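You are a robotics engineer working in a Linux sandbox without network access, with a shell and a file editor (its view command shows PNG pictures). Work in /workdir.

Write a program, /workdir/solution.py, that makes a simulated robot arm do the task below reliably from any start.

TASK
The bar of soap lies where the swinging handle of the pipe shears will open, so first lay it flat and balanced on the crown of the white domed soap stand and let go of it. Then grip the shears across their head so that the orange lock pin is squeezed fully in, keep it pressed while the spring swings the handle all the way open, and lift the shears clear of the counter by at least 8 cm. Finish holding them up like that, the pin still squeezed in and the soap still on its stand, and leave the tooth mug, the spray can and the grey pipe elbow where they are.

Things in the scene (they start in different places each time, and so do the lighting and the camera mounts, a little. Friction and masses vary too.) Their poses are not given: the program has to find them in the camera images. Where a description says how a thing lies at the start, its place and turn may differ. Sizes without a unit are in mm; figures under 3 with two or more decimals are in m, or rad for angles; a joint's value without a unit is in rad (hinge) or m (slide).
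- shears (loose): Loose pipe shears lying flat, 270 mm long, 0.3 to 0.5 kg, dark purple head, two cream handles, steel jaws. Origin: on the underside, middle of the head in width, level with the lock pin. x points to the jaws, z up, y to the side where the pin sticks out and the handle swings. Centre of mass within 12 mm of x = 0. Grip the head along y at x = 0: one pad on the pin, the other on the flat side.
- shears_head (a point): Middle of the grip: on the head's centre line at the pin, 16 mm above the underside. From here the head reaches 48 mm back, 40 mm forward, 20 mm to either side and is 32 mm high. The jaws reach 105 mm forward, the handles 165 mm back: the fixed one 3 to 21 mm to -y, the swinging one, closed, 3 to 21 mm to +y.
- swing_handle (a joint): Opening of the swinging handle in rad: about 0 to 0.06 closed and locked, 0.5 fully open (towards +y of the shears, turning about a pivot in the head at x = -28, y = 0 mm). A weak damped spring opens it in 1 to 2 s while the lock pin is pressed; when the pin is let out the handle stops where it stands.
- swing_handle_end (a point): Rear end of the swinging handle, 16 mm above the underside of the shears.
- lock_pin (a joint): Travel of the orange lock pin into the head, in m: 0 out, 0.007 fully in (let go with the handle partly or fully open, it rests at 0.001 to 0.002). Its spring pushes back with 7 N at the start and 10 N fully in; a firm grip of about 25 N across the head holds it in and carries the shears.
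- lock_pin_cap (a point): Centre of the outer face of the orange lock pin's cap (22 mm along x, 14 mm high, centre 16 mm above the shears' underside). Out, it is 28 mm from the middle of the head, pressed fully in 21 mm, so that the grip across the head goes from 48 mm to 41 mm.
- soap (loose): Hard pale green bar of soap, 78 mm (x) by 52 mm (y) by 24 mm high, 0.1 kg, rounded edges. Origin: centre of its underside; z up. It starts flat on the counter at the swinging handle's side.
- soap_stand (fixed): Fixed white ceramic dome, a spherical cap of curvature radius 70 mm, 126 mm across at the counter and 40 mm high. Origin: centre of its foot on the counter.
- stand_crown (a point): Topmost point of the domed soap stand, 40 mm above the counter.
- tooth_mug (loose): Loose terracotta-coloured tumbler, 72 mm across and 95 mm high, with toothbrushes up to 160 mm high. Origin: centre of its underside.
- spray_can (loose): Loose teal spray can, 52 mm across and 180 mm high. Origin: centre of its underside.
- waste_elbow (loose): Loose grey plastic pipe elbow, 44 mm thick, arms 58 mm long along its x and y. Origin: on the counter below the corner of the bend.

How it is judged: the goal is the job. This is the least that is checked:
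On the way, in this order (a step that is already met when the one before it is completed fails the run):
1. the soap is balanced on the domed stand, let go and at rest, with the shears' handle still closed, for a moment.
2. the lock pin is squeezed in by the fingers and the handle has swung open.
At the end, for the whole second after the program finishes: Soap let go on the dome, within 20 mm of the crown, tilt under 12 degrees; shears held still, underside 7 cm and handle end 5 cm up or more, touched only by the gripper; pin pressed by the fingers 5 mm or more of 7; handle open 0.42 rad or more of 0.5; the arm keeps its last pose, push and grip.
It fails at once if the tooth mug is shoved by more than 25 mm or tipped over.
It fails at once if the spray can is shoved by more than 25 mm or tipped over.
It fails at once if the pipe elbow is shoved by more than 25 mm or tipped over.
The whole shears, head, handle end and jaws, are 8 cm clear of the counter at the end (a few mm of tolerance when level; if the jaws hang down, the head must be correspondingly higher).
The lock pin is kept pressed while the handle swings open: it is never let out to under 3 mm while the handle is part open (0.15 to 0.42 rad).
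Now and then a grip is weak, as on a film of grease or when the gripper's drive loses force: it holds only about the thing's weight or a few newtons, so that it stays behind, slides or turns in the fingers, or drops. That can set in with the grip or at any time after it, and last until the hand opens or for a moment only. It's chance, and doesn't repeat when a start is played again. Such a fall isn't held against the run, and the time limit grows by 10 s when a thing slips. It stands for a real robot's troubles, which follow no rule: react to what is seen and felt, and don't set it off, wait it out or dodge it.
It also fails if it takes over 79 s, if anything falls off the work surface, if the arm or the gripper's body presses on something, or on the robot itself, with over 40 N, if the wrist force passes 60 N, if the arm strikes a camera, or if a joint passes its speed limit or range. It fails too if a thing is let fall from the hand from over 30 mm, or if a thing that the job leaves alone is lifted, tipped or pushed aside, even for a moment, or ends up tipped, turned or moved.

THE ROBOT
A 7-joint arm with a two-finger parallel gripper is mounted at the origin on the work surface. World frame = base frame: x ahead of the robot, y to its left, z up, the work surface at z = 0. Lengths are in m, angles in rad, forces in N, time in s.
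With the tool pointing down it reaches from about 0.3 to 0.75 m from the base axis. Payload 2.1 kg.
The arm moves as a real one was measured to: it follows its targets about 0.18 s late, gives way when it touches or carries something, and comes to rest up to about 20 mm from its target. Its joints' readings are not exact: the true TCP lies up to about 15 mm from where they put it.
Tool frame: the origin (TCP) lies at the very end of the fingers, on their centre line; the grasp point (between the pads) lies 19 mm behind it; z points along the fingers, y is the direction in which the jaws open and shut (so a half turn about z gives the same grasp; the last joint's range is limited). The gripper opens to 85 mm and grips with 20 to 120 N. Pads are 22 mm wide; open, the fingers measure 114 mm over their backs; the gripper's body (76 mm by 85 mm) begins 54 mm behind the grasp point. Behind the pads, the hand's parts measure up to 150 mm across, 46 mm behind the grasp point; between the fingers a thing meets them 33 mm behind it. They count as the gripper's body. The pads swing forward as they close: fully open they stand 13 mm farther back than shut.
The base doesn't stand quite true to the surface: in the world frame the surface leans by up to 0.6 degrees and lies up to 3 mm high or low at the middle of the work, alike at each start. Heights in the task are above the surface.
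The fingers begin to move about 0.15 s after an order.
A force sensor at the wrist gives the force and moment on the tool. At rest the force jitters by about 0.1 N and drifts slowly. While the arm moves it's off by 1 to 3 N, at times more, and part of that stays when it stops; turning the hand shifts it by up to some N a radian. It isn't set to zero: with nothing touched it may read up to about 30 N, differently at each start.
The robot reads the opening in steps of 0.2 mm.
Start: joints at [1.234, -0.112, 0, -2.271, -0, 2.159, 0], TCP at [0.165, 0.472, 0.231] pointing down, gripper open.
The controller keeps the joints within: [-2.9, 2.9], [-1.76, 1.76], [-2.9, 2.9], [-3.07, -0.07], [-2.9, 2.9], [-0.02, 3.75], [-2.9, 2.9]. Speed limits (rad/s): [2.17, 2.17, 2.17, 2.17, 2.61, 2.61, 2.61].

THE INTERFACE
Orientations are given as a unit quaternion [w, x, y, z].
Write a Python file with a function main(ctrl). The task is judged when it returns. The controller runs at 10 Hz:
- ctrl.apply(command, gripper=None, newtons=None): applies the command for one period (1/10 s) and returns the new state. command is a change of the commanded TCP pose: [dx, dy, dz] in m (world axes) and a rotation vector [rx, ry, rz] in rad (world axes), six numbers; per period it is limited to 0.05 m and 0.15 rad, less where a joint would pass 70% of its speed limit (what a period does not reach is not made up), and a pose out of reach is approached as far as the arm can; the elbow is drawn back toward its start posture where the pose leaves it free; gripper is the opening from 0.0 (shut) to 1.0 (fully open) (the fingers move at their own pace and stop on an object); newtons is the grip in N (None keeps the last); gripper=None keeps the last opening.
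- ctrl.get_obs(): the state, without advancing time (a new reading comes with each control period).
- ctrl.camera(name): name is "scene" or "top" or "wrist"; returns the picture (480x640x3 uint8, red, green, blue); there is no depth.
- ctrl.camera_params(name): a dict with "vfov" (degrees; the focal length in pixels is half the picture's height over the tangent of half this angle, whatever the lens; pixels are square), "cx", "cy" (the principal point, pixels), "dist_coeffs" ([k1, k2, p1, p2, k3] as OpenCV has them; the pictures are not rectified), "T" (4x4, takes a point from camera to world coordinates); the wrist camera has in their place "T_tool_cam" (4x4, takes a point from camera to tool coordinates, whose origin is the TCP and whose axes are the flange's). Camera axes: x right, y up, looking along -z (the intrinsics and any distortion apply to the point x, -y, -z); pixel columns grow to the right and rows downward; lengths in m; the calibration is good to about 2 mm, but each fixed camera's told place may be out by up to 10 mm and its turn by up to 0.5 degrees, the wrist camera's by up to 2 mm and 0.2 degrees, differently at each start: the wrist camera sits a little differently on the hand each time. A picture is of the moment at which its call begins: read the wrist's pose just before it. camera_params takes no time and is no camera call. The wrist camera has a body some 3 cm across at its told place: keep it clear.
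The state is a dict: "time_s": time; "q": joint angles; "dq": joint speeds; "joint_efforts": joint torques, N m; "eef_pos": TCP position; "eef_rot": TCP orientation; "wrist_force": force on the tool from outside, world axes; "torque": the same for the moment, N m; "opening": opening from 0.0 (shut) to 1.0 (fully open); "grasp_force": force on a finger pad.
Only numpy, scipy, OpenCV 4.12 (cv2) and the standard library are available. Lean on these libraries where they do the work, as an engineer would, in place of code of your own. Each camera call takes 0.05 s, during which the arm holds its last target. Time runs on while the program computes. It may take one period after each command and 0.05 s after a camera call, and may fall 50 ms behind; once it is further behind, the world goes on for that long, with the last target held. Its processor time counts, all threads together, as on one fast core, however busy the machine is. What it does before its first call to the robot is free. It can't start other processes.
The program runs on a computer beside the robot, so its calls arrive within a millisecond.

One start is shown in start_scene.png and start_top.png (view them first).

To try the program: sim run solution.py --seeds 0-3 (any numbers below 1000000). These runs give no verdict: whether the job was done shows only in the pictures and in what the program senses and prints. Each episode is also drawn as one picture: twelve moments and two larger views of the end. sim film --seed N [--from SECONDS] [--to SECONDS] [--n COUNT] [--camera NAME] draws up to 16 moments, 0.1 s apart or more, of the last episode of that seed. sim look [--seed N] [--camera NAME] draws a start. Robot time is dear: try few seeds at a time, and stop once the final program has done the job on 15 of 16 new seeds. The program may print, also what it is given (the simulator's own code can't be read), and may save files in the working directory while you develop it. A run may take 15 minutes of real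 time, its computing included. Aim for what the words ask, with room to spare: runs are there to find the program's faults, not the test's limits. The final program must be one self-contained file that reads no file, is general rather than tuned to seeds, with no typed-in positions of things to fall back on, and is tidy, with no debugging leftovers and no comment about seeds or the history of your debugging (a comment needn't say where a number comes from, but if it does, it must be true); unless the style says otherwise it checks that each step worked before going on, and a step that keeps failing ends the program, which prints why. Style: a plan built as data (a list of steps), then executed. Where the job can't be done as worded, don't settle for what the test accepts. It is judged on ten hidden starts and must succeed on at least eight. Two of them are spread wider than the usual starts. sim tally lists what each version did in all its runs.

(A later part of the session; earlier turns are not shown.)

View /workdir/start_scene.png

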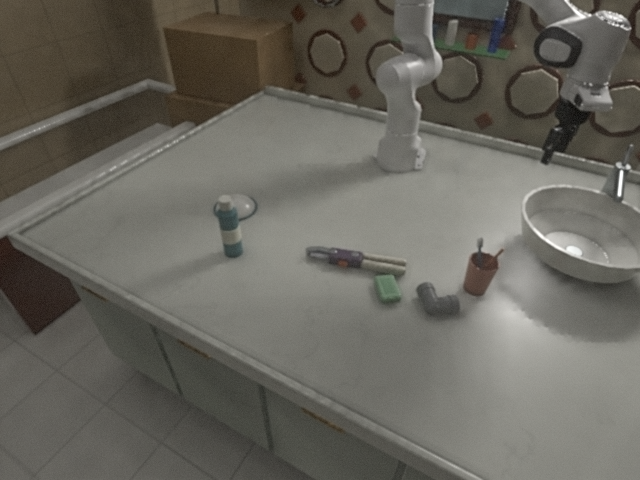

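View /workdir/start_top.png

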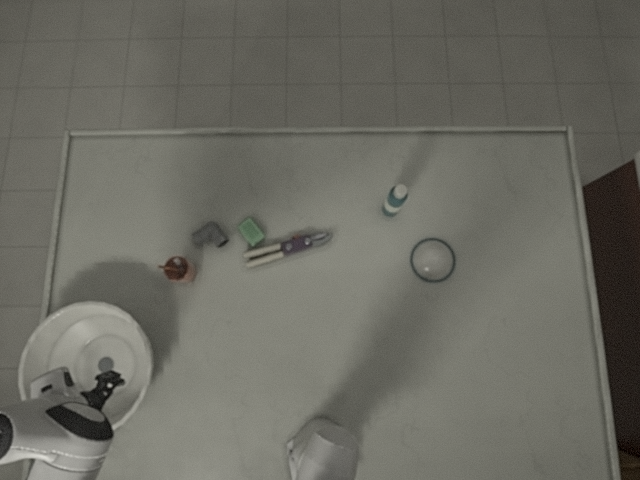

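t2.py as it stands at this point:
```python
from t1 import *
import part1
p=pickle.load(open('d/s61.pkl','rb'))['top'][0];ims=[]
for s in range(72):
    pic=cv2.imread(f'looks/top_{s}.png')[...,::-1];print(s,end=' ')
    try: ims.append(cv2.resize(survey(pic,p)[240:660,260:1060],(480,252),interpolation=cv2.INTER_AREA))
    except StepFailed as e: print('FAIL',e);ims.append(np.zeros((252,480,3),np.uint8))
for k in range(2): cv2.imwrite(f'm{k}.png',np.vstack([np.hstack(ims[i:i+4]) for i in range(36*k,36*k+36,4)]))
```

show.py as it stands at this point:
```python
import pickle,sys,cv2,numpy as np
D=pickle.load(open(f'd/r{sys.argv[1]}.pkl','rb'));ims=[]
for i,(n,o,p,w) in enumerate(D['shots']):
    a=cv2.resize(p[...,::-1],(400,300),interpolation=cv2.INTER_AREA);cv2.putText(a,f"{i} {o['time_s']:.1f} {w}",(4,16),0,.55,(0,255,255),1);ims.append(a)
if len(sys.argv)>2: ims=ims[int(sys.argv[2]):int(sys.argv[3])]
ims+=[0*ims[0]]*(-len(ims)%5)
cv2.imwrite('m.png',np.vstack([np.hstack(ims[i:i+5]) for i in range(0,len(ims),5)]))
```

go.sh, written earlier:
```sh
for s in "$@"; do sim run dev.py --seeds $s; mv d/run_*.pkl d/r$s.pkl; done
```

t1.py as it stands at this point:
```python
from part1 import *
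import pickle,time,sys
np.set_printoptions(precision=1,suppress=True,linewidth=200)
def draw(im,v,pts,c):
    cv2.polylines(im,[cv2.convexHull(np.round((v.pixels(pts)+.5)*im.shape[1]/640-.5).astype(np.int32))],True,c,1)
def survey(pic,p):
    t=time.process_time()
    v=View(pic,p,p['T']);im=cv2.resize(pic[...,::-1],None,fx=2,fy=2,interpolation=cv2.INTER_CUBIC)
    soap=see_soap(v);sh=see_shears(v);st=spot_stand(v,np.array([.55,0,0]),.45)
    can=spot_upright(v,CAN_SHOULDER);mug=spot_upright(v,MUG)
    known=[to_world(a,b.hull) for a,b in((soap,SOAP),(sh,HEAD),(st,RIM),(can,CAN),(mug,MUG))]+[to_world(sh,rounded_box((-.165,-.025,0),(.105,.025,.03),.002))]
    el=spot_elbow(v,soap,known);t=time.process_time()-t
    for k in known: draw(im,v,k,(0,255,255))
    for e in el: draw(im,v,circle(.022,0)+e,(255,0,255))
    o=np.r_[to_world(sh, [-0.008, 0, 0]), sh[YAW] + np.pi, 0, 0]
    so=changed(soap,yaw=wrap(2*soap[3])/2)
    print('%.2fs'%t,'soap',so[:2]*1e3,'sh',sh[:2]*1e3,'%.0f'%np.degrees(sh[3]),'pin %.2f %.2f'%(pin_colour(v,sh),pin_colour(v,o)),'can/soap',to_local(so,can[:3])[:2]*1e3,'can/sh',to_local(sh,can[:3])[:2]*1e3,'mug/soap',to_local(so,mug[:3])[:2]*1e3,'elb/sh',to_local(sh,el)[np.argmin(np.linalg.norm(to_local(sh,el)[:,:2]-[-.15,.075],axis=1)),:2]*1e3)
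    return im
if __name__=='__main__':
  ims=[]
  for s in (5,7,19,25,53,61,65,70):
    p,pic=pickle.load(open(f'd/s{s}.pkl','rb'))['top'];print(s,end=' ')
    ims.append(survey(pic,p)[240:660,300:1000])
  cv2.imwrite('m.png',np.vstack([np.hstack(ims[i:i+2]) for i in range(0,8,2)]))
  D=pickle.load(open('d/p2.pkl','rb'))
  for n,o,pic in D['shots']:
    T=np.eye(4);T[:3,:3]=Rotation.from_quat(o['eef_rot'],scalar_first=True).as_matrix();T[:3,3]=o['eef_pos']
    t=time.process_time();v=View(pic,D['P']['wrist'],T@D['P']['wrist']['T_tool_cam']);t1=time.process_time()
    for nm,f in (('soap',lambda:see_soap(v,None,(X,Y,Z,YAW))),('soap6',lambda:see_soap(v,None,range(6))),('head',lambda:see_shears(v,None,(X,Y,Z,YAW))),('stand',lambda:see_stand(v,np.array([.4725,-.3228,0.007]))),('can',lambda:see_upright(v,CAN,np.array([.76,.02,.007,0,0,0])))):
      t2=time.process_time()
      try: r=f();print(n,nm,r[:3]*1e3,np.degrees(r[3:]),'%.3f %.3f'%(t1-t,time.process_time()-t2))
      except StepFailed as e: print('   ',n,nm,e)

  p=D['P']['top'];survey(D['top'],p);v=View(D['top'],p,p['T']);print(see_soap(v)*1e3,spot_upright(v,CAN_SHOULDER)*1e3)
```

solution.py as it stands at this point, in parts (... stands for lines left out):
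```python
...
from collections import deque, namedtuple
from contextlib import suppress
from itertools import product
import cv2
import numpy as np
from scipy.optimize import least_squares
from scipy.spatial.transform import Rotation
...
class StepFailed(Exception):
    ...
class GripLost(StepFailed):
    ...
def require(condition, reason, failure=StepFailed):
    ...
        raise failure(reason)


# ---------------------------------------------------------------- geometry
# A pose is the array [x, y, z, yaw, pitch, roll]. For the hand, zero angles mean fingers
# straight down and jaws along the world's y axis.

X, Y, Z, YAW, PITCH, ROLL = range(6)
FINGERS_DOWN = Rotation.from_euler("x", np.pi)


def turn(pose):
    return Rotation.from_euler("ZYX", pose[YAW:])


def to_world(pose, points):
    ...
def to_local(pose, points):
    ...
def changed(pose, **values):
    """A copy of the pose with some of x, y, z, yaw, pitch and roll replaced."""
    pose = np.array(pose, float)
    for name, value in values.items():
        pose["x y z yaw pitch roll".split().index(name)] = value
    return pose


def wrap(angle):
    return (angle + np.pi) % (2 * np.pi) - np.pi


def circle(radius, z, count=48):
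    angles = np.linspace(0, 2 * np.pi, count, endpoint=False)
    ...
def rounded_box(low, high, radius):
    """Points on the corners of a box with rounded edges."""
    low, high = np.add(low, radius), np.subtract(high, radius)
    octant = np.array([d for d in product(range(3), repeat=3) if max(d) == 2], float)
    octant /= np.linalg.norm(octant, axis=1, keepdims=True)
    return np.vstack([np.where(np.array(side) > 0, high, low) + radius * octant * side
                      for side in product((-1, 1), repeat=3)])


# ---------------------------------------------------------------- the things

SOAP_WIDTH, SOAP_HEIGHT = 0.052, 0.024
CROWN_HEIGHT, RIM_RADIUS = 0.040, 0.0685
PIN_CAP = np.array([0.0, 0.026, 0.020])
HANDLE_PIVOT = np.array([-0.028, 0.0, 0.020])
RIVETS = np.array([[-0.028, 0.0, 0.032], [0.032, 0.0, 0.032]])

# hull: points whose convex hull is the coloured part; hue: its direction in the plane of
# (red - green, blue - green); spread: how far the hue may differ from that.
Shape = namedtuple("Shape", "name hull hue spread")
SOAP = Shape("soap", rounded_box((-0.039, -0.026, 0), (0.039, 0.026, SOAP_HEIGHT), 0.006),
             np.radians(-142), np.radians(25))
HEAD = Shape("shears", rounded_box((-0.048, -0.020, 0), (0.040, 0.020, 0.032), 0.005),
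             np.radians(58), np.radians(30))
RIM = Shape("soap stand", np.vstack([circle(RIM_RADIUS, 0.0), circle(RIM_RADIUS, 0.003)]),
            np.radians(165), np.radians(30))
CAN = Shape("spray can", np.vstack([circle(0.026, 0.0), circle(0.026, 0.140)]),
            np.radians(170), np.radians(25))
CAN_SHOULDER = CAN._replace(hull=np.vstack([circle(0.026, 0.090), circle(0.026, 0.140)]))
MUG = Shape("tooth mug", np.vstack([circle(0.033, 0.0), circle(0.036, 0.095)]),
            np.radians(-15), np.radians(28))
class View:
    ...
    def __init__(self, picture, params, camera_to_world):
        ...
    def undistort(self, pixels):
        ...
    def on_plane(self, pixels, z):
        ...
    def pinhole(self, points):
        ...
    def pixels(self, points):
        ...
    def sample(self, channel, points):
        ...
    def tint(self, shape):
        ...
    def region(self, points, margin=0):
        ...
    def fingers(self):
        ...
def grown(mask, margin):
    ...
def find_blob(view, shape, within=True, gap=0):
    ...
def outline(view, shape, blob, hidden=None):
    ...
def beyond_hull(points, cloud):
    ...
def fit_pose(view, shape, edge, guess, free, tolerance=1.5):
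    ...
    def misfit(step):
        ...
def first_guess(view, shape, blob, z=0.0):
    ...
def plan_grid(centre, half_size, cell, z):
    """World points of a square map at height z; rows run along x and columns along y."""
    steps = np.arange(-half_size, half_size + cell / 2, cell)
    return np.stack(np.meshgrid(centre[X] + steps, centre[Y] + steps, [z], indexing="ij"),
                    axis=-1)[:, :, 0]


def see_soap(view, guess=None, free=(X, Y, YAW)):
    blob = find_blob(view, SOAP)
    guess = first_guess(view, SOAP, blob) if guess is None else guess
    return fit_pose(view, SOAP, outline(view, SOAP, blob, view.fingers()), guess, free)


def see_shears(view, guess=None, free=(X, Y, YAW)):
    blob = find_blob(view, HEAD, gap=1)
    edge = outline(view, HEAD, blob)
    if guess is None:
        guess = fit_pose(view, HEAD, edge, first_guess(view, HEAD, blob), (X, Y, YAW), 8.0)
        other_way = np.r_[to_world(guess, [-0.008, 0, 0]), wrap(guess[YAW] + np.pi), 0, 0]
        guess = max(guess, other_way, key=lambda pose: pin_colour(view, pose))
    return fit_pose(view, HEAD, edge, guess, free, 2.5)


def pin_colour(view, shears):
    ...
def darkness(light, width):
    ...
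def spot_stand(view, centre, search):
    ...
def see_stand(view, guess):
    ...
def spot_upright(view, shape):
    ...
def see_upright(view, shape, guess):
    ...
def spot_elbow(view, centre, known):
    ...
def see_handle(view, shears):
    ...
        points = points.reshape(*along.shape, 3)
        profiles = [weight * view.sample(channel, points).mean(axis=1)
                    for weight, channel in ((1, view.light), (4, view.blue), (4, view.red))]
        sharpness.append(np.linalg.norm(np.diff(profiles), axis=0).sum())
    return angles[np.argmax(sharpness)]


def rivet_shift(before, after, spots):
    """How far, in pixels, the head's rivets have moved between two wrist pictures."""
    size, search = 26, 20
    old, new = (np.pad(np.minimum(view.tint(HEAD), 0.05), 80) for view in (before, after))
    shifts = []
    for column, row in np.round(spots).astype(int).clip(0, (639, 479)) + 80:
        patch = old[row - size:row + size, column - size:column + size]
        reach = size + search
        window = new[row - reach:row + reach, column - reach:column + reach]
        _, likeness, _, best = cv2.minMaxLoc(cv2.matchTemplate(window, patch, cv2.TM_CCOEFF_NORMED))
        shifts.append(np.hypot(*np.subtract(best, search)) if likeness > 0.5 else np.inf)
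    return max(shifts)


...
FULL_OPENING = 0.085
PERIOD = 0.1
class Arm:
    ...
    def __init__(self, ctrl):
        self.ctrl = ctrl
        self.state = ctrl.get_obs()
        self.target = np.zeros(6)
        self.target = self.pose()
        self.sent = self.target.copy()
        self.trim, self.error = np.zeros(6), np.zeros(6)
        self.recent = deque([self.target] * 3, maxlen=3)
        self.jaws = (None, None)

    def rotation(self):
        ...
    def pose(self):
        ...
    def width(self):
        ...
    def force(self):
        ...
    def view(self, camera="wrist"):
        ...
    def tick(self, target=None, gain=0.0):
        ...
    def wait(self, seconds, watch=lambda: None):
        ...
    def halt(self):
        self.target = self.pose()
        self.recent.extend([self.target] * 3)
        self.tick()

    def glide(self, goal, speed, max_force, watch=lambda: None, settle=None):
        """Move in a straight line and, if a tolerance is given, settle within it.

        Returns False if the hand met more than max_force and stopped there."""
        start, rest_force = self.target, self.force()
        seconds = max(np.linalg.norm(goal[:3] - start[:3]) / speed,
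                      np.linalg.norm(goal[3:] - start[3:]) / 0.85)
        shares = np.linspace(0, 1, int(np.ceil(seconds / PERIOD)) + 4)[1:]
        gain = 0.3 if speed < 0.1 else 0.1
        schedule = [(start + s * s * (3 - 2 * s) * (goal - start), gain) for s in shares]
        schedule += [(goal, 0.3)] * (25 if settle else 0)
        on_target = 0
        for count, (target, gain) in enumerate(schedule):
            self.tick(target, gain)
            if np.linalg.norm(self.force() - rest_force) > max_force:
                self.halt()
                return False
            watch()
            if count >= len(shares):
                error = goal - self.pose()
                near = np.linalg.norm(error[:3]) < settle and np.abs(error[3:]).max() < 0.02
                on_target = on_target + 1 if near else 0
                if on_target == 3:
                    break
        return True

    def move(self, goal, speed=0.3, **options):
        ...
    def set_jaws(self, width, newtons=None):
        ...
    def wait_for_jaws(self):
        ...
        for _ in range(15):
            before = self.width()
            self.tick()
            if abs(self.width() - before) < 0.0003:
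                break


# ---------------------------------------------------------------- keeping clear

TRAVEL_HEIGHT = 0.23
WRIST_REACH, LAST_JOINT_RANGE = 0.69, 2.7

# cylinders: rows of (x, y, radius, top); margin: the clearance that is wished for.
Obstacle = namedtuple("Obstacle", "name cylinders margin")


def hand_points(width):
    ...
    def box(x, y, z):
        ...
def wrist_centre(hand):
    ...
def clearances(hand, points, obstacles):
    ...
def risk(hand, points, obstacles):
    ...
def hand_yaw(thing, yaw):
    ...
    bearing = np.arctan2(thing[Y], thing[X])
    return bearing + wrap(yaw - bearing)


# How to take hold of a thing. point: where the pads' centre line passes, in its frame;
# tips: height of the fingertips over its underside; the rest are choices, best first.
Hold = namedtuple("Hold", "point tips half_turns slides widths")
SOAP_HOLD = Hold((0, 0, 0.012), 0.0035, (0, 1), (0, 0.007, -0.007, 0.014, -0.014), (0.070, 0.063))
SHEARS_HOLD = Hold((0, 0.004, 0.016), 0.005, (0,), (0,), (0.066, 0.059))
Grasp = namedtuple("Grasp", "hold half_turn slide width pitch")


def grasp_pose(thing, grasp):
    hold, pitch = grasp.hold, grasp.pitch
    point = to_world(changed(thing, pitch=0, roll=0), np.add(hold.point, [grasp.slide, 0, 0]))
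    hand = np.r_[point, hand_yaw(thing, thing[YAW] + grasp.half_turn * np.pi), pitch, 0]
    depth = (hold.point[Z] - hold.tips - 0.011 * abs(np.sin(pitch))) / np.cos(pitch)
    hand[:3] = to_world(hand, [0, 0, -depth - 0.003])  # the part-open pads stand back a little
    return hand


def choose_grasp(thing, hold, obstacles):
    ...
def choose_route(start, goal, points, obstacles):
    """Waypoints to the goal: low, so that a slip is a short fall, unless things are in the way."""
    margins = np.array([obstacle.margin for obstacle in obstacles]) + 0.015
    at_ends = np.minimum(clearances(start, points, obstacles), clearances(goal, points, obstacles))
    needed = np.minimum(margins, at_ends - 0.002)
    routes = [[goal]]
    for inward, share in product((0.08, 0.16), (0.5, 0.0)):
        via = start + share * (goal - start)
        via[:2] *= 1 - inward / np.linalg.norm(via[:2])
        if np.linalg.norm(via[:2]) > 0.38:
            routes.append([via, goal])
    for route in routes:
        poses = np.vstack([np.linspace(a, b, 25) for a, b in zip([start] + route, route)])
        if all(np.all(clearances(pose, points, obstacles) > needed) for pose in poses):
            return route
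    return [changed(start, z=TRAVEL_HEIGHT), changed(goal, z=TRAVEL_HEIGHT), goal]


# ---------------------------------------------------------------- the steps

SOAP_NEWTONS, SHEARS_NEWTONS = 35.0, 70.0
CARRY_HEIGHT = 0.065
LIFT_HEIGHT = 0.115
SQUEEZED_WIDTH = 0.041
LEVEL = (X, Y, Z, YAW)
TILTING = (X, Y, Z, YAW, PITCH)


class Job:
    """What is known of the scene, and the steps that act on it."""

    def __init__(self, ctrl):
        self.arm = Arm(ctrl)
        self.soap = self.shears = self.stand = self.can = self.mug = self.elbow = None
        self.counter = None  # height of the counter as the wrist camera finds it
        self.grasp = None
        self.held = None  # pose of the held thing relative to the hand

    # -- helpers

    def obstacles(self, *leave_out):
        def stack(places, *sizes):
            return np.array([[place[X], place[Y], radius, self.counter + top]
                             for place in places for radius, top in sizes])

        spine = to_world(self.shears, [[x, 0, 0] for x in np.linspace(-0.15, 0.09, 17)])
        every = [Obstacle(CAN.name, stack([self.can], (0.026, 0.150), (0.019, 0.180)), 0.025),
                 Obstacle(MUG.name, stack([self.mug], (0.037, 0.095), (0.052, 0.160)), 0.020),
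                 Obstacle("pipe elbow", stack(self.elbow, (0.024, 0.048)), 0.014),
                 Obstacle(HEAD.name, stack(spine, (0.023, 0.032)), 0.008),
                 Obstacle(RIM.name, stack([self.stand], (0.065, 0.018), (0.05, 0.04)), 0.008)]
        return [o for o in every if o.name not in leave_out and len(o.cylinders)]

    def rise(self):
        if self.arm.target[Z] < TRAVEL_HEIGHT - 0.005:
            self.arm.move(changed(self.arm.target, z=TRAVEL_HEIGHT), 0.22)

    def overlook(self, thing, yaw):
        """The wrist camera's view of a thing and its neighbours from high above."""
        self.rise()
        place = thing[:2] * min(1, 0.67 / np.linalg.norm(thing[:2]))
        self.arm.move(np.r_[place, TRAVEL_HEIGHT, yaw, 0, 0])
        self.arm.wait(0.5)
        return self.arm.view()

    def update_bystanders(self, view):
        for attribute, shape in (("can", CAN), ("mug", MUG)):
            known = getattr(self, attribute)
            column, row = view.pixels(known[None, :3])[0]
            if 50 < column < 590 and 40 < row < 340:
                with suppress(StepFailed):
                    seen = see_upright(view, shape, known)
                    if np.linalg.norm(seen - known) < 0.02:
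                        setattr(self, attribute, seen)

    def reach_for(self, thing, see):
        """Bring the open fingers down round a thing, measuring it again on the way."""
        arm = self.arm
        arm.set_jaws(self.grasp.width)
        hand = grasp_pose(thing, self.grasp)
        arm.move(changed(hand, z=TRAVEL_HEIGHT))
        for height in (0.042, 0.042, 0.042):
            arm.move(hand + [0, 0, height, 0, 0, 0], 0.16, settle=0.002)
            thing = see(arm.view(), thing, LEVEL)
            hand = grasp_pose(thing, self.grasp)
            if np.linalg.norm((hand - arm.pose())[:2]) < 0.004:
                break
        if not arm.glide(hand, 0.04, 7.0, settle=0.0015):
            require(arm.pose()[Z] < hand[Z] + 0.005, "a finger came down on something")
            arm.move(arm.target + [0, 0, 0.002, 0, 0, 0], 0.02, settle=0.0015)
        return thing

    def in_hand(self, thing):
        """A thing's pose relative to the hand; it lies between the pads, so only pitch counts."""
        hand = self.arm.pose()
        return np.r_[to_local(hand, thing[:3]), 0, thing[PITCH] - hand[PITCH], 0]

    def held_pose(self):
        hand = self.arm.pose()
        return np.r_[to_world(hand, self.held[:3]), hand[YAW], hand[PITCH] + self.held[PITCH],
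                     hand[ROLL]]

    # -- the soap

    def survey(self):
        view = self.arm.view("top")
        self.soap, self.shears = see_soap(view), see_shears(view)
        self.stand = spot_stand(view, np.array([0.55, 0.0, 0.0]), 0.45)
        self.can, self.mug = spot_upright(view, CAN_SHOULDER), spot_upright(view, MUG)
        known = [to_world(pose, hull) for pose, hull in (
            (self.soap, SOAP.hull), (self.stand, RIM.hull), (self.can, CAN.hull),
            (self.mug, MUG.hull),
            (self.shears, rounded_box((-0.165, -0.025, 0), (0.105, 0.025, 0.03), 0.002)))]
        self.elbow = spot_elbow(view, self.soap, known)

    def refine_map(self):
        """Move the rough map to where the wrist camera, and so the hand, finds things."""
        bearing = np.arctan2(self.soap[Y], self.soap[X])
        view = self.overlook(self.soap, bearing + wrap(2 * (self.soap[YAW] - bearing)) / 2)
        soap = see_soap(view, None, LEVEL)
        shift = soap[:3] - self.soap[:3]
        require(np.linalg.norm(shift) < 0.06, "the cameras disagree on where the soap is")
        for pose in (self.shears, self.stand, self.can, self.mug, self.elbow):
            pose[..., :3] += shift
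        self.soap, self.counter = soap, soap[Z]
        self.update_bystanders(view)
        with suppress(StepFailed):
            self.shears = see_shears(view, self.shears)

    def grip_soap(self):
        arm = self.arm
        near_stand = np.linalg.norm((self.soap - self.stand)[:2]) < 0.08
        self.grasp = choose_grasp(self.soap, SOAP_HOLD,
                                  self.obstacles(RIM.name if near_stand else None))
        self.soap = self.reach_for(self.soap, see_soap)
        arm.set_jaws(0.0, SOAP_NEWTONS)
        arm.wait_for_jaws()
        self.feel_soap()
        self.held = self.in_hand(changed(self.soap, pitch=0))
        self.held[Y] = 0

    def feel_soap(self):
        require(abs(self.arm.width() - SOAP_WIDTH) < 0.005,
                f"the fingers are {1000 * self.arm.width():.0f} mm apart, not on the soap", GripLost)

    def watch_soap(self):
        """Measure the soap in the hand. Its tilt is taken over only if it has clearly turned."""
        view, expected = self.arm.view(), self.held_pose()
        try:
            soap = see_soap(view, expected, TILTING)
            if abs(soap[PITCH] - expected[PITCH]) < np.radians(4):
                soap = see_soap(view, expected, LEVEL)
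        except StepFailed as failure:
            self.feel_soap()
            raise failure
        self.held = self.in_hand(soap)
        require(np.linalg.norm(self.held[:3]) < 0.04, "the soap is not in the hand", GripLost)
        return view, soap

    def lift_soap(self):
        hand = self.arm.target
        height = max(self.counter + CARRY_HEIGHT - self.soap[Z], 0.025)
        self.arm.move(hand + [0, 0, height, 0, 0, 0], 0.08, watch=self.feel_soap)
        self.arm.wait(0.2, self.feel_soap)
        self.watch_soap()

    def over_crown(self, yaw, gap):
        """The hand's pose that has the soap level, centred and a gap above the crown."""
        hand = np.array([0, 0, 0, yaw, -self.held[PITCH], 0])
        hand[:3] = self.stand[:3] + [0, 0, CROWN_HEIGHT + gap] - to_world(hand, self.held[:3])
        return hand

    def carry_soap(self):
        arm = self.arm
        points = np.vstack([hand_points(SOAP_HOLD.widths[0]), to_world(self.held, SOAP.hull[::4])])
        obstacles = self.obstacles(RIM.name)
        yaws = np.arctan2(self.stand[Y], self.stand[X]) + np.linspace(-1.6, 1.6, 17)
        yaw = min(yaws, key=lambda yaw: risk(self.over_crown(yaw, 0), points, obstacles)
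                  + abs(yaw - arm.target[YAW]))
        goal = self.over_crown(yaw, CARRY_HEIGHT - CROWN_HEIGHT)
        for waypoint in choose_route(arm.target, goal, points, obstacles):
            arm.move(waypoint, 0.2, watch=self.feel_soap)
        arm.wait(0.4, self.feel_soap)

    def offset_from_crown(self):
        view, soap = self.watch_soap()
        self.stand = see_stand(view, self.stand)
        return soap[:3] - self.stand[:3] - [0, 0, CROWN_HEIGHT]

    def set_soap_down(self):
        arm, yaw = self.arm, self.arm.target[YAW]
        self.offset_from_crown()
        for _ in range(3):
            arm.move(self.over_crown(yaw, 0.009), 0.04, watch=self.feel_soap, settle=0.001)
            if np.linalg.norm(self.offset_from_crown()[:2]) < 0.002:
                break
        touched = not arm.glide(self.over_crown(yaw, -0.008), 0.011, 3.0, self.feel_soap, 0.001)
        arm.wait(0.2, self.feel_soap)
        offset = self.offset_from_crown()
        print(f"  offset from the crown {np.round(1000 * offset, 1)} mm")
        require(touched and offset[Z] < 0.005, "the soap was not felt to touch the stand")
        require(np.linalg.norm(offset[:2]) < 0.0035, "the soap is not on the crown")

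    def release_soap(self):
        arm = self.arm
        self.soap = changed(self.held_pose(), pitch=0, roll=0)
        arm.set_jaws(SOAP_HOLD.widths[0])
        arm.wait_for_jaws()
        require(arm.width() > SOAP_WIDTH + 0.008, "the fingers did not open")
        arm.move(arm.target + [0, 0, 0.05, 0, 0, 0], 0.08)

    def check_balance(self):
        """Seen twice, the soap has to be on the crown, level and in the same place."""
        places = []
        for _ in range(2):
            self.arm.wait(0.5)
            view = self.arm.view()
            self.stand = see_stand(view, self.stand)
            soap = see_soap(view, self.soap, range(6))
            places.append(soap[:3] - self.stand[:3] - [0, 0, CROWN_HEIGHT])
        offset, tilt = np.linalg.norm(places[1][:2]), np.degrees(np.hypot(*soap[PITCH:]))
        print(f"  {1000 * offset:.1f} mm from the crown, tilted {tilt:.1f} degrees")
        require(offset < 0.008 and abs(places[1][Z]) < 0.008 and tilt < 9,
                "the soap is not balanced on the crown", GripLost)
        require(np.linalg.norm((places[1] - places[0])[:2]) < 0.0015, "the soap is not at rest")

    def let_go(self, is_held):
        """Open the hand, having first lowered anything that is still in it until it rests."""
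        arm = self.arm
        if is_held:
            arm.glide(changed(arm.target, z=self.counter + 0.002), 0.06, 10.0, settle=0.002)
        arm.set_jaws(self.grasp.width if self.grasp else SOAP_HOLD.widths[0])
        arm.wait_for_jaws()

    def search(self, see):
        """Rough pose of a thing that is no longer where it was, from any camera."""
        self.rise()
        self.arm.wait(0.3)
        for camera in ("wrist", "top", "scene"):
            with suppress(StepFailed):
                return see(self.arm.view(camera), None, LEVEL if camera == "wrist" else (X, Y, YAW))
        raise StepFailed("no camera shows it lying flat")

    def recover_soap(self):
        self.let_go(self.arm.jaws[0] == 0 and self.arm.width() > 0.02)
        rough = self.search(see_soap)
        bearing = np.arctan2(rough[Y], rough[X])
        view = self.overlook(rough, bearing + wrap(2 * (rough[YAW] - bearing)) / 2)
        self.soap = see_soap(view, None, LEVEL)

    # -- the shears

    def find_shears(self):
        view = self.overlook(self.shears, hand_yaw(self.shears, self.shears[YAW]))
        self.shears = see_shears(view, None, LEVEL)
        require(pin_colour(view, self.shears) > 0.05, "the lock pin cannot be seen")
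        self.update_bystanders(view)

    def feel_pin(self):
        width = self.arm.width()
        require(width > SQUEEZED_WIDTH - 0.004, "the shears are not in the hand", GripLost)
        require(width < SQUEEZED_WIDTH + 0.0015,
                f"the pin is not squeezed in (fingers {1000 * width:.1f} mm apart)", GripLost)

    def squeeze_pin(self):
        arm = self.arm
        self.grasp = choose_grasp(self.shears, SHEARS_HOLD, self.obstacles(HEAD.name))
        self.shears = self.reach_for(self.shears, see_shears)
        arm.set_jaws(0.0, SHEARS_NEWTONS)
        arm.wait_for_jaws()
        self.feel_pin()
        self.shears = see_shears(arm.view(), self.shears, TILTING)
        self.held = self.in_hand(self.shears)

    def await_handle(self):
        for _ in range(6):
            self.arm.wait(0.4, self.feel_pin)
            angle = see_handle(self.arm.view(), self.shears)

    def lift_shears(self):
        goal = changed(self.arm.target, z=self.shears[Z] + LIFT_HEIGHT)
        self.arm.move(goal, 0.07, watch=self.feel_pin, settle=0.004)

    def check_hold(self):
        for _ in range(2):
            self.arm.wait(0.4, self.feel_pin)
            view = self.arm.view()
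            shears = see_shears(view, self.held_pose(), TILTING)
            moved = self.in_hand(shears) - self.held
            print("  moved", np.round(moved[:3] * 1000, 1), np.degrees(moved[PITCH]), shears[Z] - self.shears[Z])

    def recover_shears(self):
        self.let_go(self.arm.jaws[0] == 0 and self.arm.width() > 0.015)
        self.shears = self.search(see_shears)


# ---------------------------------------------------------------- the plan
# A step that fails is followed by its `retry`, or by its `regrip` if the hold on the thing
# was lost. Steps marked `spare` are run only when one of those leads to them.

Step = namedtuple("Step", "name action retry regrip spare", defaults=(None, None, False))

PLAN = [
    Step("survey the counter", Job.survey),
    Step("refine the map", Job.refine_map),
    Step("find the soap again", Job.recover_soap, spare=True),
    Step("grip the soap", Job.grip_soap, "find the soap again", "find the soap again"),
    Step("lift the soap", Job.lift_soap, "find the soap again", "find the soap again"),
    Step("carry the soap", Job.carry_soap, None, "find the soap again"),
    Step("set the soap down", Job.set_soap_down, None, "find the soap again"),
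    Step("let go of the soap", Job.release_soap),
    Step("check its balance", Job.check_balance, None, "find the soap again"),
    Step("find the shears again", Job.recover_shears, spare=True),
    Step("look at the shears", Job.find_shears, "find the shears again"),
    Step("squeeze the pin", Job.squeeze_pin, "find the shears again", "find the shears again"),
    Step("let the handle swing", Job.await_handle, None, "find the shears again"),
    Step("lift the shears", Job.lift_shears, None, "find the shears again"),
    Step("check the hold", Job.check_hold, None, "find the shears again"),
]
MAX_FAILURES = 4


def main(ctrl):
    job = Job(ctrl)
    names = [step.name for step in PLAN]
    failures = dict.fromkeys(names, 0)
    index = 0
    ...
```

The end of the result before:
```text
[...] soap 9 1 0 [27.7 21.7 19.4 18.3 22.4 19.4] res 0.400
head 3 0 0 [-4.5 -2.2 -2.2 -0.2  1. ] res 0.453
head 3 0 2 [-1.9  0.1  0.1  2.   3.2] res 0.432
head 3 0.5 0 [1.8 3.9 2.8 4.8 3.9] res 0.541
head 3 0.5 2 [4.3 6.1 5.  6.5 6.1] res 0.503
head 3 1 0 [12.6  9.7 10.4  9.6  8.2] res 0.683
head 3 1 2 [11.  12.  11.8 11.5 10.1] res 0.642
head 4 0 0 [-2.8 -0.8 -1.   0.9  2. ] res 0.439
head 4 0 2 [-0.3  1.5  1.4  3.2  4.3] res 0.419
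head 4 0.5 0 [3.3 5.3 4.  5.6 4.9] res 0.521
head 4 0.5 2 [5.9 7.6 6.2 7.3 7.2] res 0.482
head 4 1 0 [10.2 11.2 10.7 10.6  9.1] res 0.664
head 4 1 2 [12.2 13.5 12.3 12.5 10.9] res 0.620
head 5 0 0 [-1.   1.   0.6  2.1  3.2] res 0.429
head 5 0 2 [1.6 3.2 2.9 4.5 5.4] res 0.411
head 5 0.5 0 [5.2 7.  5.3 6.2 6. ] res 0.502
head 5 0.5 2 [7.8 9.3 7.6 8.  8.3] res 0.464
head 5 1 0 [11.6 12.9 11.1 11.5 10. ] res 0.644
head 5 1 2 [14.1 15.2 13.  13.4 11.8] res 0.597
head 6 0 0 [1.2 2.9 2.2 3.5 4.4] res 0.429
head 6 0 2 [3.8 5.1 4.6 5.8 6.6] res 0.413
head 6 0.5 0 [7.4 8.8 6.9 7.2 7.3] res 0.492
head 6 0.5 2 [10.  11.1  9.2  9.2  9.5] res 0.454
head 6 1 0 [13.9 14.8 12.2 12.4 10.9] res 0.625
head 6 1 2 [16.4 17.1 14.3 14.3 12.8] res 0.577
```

```bash
cd /workdir; python3 - <<'E'
s=open('part1.py').read()
s=s.replace("rounded_box((-0.039, -0.026, 0), (0.039, 0.026, SOAP_HEIGHT), 0.006)","rounded_box((-0.0385, -0.0255, 0), (0.0385, 0.0255, 0.024), 0.007)")
s=s.replace("SOAP_WIDTH, SOAP_HEIGHT = 0.052, 0.024","SOAP_WIDTH = 0.052")
s=s.replace("rounded_box((-0.048, -0.020, 0), (0.040, 0.020, 0.032), 0.005)","rounded_box((-0.0475, -0.0195, 0), (0.0395, 0.0195, 0.030), 0.006)")
s=s.replace("RIVETS = np.array([[-0.028, 0.0, 0.032], [0.032, 0.0, 0.032]])","PIVOT_RIVET = np.array([-0.028, 0.0, 0.032])")
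s=s.replace("""# hull: points whose convex hull is the coloured part; hue: its direction in the plane of
# (red - green, blue - green); spread: how far the hue may differ from that.""","""# hull: points whose convex hull is the coloured part as it shows in pictures, a little inside
# the nominal size; hue: its direction in the plane of (red - green, blue - green); spread:
# how far the hue may differ from that.""")
s=s.replace("X, Y, Z, YAW, PITCH, ROLL = range(6)\n","X, Y, Z, YAW, PITCH, ROLL = ALL_SIX = tuple(range(6))\nON_COUNTER, LEVEL, TILTING = (X, Y, YAW), (X, Y, Z, YAW), (X, Y, Z, YAW, PITCH)\n")
s=s.replace("guess=None, free=(X, Y, YAW)","guess=None, free=LEVEL").replace("blob), (X, Y, YAW), 8.0","blob), ON_COUNTER, 8.0")
s=s.replace('''def see_shears(view''','''def see_loose_soap(view, guess=None, free=LEVEL):
    """The soap lying flat or, where that does not fit, propped on something."""
    try:
        return see_soap(view, guess, free)
    except StepFailed:
        return see_soap(view, guess, {*free, PITCH, ROLL})


def see_shears(view''')
open('part1.py','w').write(s)

s=open('part2.py').read()
def between(a,b,new):
    global s
    i=s.index(a);j=s.index(b,i);s=s[:i]+new+s[j:]
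between("def rivet_shift","# ------",'''def head_shift(before, after, pixel):
    """How far, in pixels, the part of the head round a pixel has moved between two pictures."""
    size, search = 60, 20
    old, new = (np.minimum(view.tint(HEAD), 0.05) for view in (before, after))
    patch = cv2.getRectSubPix(old, (size, size), tuple(pixel))
    window = cv2.getRectSubPix(new, (size + 2 * search, size + 2 * search), tuple(pixel))
    _, likeness, _, best = cv2.minMaxLoc(cv2.matchTemplate(window, patch, cv2.TM_CCOEFF_NORMED))
    return np.hypot(*np.subtract(best, search)) if likeness > 0.5 else np.inf


''')
s=s.replace("gain = 0.3 if speed < 0.1 else 0.1","gain = 0.3 if speed < 0.1 else 0.15")
s=s.replace("to_world(changed(thing, pitch=0, roll=0), np.add","to_world(thing, np.add")
s=s.replace("SHEARS_HOLD = Hold((0, 0.004, 0.016), 0.005,","SHEARS_HOLD = Hold((0, 0.003, 0.016), 0.005,")
s=s.replace("(0, 0, 0.012), 0.0035,","(0, 0, 0.012), 0.004,")
between("SQUEEZED_WIDTH = 0.041","class Job",'''OPEN_HANDLE = 0.46
# The opening read with the pin fully in: 41 mm less the give of the pads under the grip.
SQUEEZED_WIDTH = 0.039


''')
s=s.replace("""        self.grasp = None
        self.held = None  # pose of the held thing relative to the hand
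""","""        self.grasp = None
        self.pickup = None  # the hand's pose when it last closed on something
        self.held = None  # pose of the held thing relative to the hand
        self.first_grip = None  # picture of the shears just gripped, and their rivet in it
""")
s=s.replace("(0.065, 0.018), (0.05, 0.04)), 0.008)","(0.065, 0.018), (0.05, 0.064)), 0.008)")
s=s.replace("thing = see(arm.view(), thing, LEVEL)","thing = see(arm.view(), thing)")
s=s.replace('''        for height in (0.042, 0.042, 0.042):
            arm.move(hand + [0, 0, height, 0, 0, 0], 0.16, settle=0.002)''','''        for _ in range(3):
            arm.move(raised(hand, 0.042), 0.14, settle=0.002)''')
s=s.replace("arm.move(arm.target + [0, 0, 0.002, 0, 0, 0], 0.02, settle=0.0015)\n        return thing","arm.move(raised(arm.target, 0.004), 0.02, settle=0.0015)\n        self.pickup = arm.target\n        return thing")
s=s.replace("arm.target + [0, 0, 0.05, 0, 0, 0]","raised(arm.target, 0.05)")
s=s.replace('''        hand = self.arm.target
        height = max''','''        height = max''').replace("hand + [0, 0, height, 0, 0, 0], 0.08","raised(self.arm.target, height), 0.08")
s=s.replace('''        return np.r_[to_local(hand, thing[:3]), 0, thing[PITCH] - hand[PITCH], 0]''','''        up = (turn(hand).inv() * turn(thing)).apply([0, 0, 1])
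        return np.r_[to_local(hand, thing[:3]), 0, np.arctan2(up[X], up[Z]), 0]''')
s=s.replace("see_soap(view), see_shears(view)","see_soap(view, None, ON_COUNTER), see_shears(view, None, ON_COUNTER)").replace("        self.soap, self.shears = see_soap(view, None, ON_COUNTER), see_shears(view, None, ON_COUNTER)","        self.soap = see_soap(view, None, ON_COUNTER)\n        self.shears = see_shears(view, None, ON_COUNTER)")
s=s.replace("self.shears = see_shears(view, self.shears)\n","self.shears = see_shears(view, self.shears, ON_COUNTER)\n")
s=s.replace('''        bearing = np.arctan2(self.soap[Y], self.soap[X])
        view = self.overlook(self.soap, bearing + wrap(2 * (self.soap[YAW] - bearing)) / 2)
        soap = see_soap(view, None, LEVEL)
''','''        view = self.overlook(self.soap, 2)
        soap = see_soap(view)
''')
s=s.replace('''    def overlook(self, thing, yaw):
        """The wrist camera's view of a thing and its neighbours from high above."""
        self.rise()
''','''    def overlook(self, thing, symmetry=1):
        """The wrist camera's view of a thing and its neighbours from high above."""
        self.rise()
        bearing = np.arctan2(thing[Y], thing[X])
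        twist = wrap(symmetry * (thing[YAW] - bearing)) / symmetry
        yaw = bearing + np.clip(twist, -LAST_JOINT_RANGE, LAST_JOINT_RANGE)
''').replace("self.overlook(self.soap, 2)","self.overlook(self.soap, symmetry=2)")
s=s.replace('''        self.soap = self.reach_for(self.soap, see_soap)
        arm.set_jaws(0.0, SOAP_NEWTONS)
        arm.wait_for_jaws()
        self.feel_soap()
        self.held = self.in_hand(changed(self.soap, pitch=0))
''','''        self.soap = self.reach_for(self.soap, see_loose_soap)
        arm.set_jaws(0.0, SOAP_NEWTONS)
        arm.wait_for_jaws()
        self.feel_soap()
        require(arm.state["grasp_force"] > SOAP_NEWTONS / 2, "the grip is weak", GripLost)
        self.held = self.in_hand(self.soap)
''')
s=s.replace('''            self.feel_soap()
            raise failure
        self.held = self.in_hand(soap)
        require(np.linalg.norm(self.held[:3]) < 0.04, "the soap is not in the hand", GripLost)
''','''            raise GripLost(str(failure)) from failure
        self.held = self.in_hand(soap)
        require(np.linalg.norm(self.held[:3]) < 0.035 and abs(self.held[PITCH]) < np.radians(38),
                "the soap has slid or turned too far in the hand", GripLost)
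''')
between("    def carry_soap","    def offset_from_crown",'''    def hand_and_soap(self):
        return np.vstack([hand_points(self.grasp.width), to_world(self.held, SOAP.hull[::4])])

    def carry_to(self, goal, watch):
        obstacles = self.obstacles(RIM.name)
        for waypoint in choose_route(self.arm.target, goal, self.hand_and_soap(), obstacles):
            self.arm.move(waypoint, 0.18, watch=watch)

    def carry_soap(self):
        points, obstacles = self.hand_and_soap(), self.obstacles(RIM.name)
        yaws = np.arctan2(self.stand[Y], self.stand[X]) + np.linspace(-1.6, 1.6, 17)
        yaw = min(yaws, key=lambda yaw: risk(self.over_crown(yaw, 0), points, obstacles)
                  + abs(yaw - self.arm.target[YAW]))
        self.carry_to(self.over_crown(yaw, CARRY_HEIGHT - CROWN_HEIGHT), self.feel_soap)
        self.arm.wait(0.4, self.feel_soap)

''')
s=s.replace("0.011, 3.0, self.feel_soap","0.011, 2.5, self.feel_soap")
s=s.replace('''require(touched and offset[Z] < 0.005, "the soap was not felt to touch the stand")''','''require(abs(offset[Z]) < (0.007 if touched else 0.003), "the soap is not down on the stand")''')
s=s.replace("arm.set_jaws(SOAP_HOLD.widths[0])\n        arm.wait_for_jaws()\n        require(arm.width() > SOAP_WIDTH + 0.008","arm.set_jaws(SOAP_HOLD.widths[0])\n        arm.wait_for_jaws()\n        require(arm.width() > SOAP_WIDTH + 0.008")
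s=s.replace("self.soap, range(6))","self.soap, ALL_SIX)")
between("    def let_go","# ---------------------------------------------------------------- the plan",'''    def recover_soap(self):
        """Put the soap back where it was taken from, if it is still held, and look for it."""
        arm = self.arm
        if arm.holds_something():
            if np.linalg.norm((arm.target - self.pickup)[:2]) > 0.01:
                self.carry_to(raised(self.pickup, CARRY_HEIGHT), lambda: None)
            self.put_back()
        self.soap = see_loose_soap(self.overlook(self.search(see_loose_soap), symmetry=2))

    # -- the shears

    def find_shears(self):
        view = self.overlook(self.shears)
        shears = see_shears(view)
        require(pin_colour(view, shears) > 0.05, "the lock pin cannot be seen")
        self.shears = shears
        self.update_bystanders(view)

    def feel_pin(self, most_out=0.0012):
        out = self.arm.width() - SQUEEZED_WIDTH
        require(out > -0.003, "the shears are not in the hand", GripLost)
        require(out < most_out, f"the pin is {1000 * out:.1f} mm short of fully in", GripLost)

    def feel_pin_unlocked(self):
        """While the handle swings, the hand is not opened unless the pin is out already."""
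        self.feel_pin(most_out=0.0045)

    def squeeze_pin(self):
        arm = self.arm
        self.grasp = choose_grasp(self.shears, SHEARS_HOLD, self.obstacles(HEAD.name))
        self.shears = self.reach_for(self.shears, see_shears)
        self.held = self.in_hand(self.shears)
        self.held[Y] = 0
        arm.set_jaws(0.0, SHEARS_NEWTONS)
        arm.wait_for_jaws()
        self.feel_pin_unlocked()
        view = arm.view()
        with suppress(StepFailed):
            self.held = self.in_hand(see_shears(view, self.held_pose()))
        self.first_grip = (view, view.pixels(to_world(self.held_pose(), [PIVOT_RIVET]))[0])

    def await_handle(self):
        angles = [0.0]
        while min(angles[-2:]) < OPEN_HANDLE:
            require(len(angles) < 10, f"the handle stays at {angles[-1]:.2f} rad")
            self.arm.wait(0.3, self.feel_pin_unlocked)
            angles.append(see_handle(self.arm.view(), self.held_pose()))
        print(f"  handle open {angles[-1]:.2f} rad")
        self.feel_pin()

    def lift_shears(self):
        self.arm.move(raised(self.pickup, LIFT_HEIGHT), 0.08, watch=self.feel_pin_unlocked,
                      settle=0.005)

    def check_hold(self):
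        """Seen twice, the shears have to be open and to sit in the hand as they first did."""
        first, rivet = self.first_grip
        views = []
        for _ in range(2):
            self.arm.wait(0.4, self.feel_pin)
            views.append(self.arm.view())
            require(head_shift(first, views[-1], rivet) < 3.5,
                    "the shears have slid or turned in the hand", GripLost)
        require(head_shift(*views, rivet) < 1.5, "the shears are slipping", GripLost)
        angle = see_handle(views[-1], self.held_pose())
        height = self.held_pose()[Z] - self.shears[Z]
        print(f"  {1000 * height:.0f} mm up, handle open {angle:.2f} rad, "
              f"fingers {1000 * self.arm.width():.1f} mm apart")
        require(height > 0.095, "the shears are not high enough")
        require(angle >= OPEN_HANDLE, f"the handle is open only {angle:.2f} rad")
        self.arm.wait(PERIOD, self.feel_pin)

    def recover_shears(self):
        if self.arm.holds_something():
            self.put_back()
        self.shears = self.search(see_shears)


''')
s=s.replace('''    # -- the soap
''','''    def put_back(self):
        """Lower what is in the hand to where it was picked up, or until it rests on something."""
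        self.arm.glide(self.pickup, 0.08, 12.0, settle=0.003)

    def search(self, see):
        """Let go, and find a thing that is no longer where it was with any of the cameras."""
        if self.grasp:
            self.arm.set_jaws(self.grasp.width)
            self.arm.wait_for_jaws()
        self.rise()
        self.arm.wait(0.3)
        for camera, free in (("wrist", LEVEL), ("top", ON_COUNTER), ("scene", ON_COUNTER)):
            with suppress(StepFailed):
                return see(self.arm.view(camera), None, free)
        self.arm.move(self.arm.home)
        self.arm.wait(0.3)
        return see(self.arm.view("top"), None, ON_COUNTER)

    # -- the soap
''')
s=s.replace("        self.target = self.pose()\n        self.sent = self.target.copy()","        self.home = self.target = self.sent = self.pose()")
s=s.replace('''                break


# ---------------------------------------------------------------- keeping''','''                break

    def holds_something(self):
        """Stop, and tell whether the fingers, told to shut, are kept apart."""
        self.halt()
        self.wait_for_jaws()
        return self.jaws[0] == 0 and self.width() > 0.015


# ---------------------------------------------------------------- keeping''')
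s=s.replace('''    Step("let the handle swing", Job.await_handle, None, "find the shears again"),
''','''    Step("free the handle", Job.lift_shears, None, "find the shears again", spare=True),
    Step("let the handle swing", Job.await_handle, "free the handle", "find the shears again"),
''').replace('''Job.check_hold, None,''','''Job.check_hold, "lift the shears",''')
open('part2.py','w').write(s)
s=open('part1.py').read()
s=s.replace('''def wrap(angle)''','''def raised(pose, height):
    return changed(pose, z=pose[Z] + height)


def wrap(angle)''')
open('part1.py','w').write(s)
E
cat part1.py part2.py > solution.py; sed -i 's/see_soap(v);sh=see_shears(v)/see_soap(v,None,ON_COUNTER);sh=see_shears(v,None,ON_COUNTER)/' t1.py; python3 t2.py | grep FAIL; sh go.sh 7 19; python3 show.py 7
```

View /workdir/m.png

```text
64 FAIL what is seen does not fit the soap (1.5 pixels off)
seed 7: ran (47.03 s, 0.07 s of it while the program computed)
  peaks (forces smoothed over 0.04 s; joint_speed as a share of its limit): {'wrist_N': 7.33, 'joint_speed': 0.44}
  printed:
      0.0 s  survey the counter
      0.0 s  refine the map
      3.1 s  grip the soap
      leaning 0 degrees, 3 mm clear of the spray can
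      8.3 s  lift the soap
      9.7 s  carry the soap
     12.6 s  set the soap down
      offset from the crown [1.5 0.1 1.5] mm
     15.7 s  let go of the soap
     17.2 s  check its balance
      1.4 mm from the crown, tilted 4.3 degrees
     18.3 s  look at the shears
     22.2 s  squeeze the pin
      leaning 30 degrees, 17 mm clear of the spray can
      failed: a finger came down on something
     29.2 s  find the shears again
     31.7 s  look at the shears
     33.2 s  squeeze the pin
      leaning 30 degrees, 6 mm clear of the spray can
      failed: a finger came down on something
     39.3 s  find the shears again
     41.8 s  look at the shears
     43.3 s  squeeze the pin
      failed: the spray can leaves the hand no room
     43.3 s  find the shears again
     44.6 s  look at the shears
     45.5 s  squeeze the pin
      failed: the spray can leaves the hand no room
    Giving up: 'squeeze the pin' failed 4 times, last because the spray can leaves the hand no room.
seed 7 drawn, picture: /workdir/pics/film_14_7.png
1 run
seed 19: ran (51.99 s, 0.14 s of it while the program computed)
  peaks (forces smoothed over 0.04 s; joint_speed as a share of its limit): {'wrist_N': 10.13, 'joint_speed': 0.39}
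  printed:
      0.0 s  survey the counter
      0.0 s  refine the map
      3.2 s  grip the soap
      leaning 0 degrees, 41 mm clear of the spray can
      8.2 s  lift the soap
      9.6 s  carry the soap
     13.6 s  set the soap down
      offset from the crown [1.8 0.6 1.2] mm
     16.7 s  let go of the soap
     18.1 s  check its balance
      1.9 mm from the crown, tilted 3.4 degrees
     19.2 s  look at the shears
     22.9 s  squeeze the pin
      leaning -30 degrees, 11 mm clear of the spray can
     28.4 s  let the handle swing
      handle open 0.48 rad
     29.8 s  lift the shears
     32.0 s  check the hold
      failed: the shears have slid or turned in the hand
     32.4 s  find the shears again
     37.6 s  look at the shears
     39.2 s  squeeze the pin
      leaning -30 degrees, 10 mm clear of the spray can
     46.6 s  let the handle swing
      handle open 0.46 rad
     47.3 s  lift the shears
     49.5 s  check the hold
      117 mm up, handle open 0.51 rad, fingers 38.7 mm apart
     50.5 s  done
seed 19 drawn, picture: /workdir/pics/film_15_19.png
1 run
```

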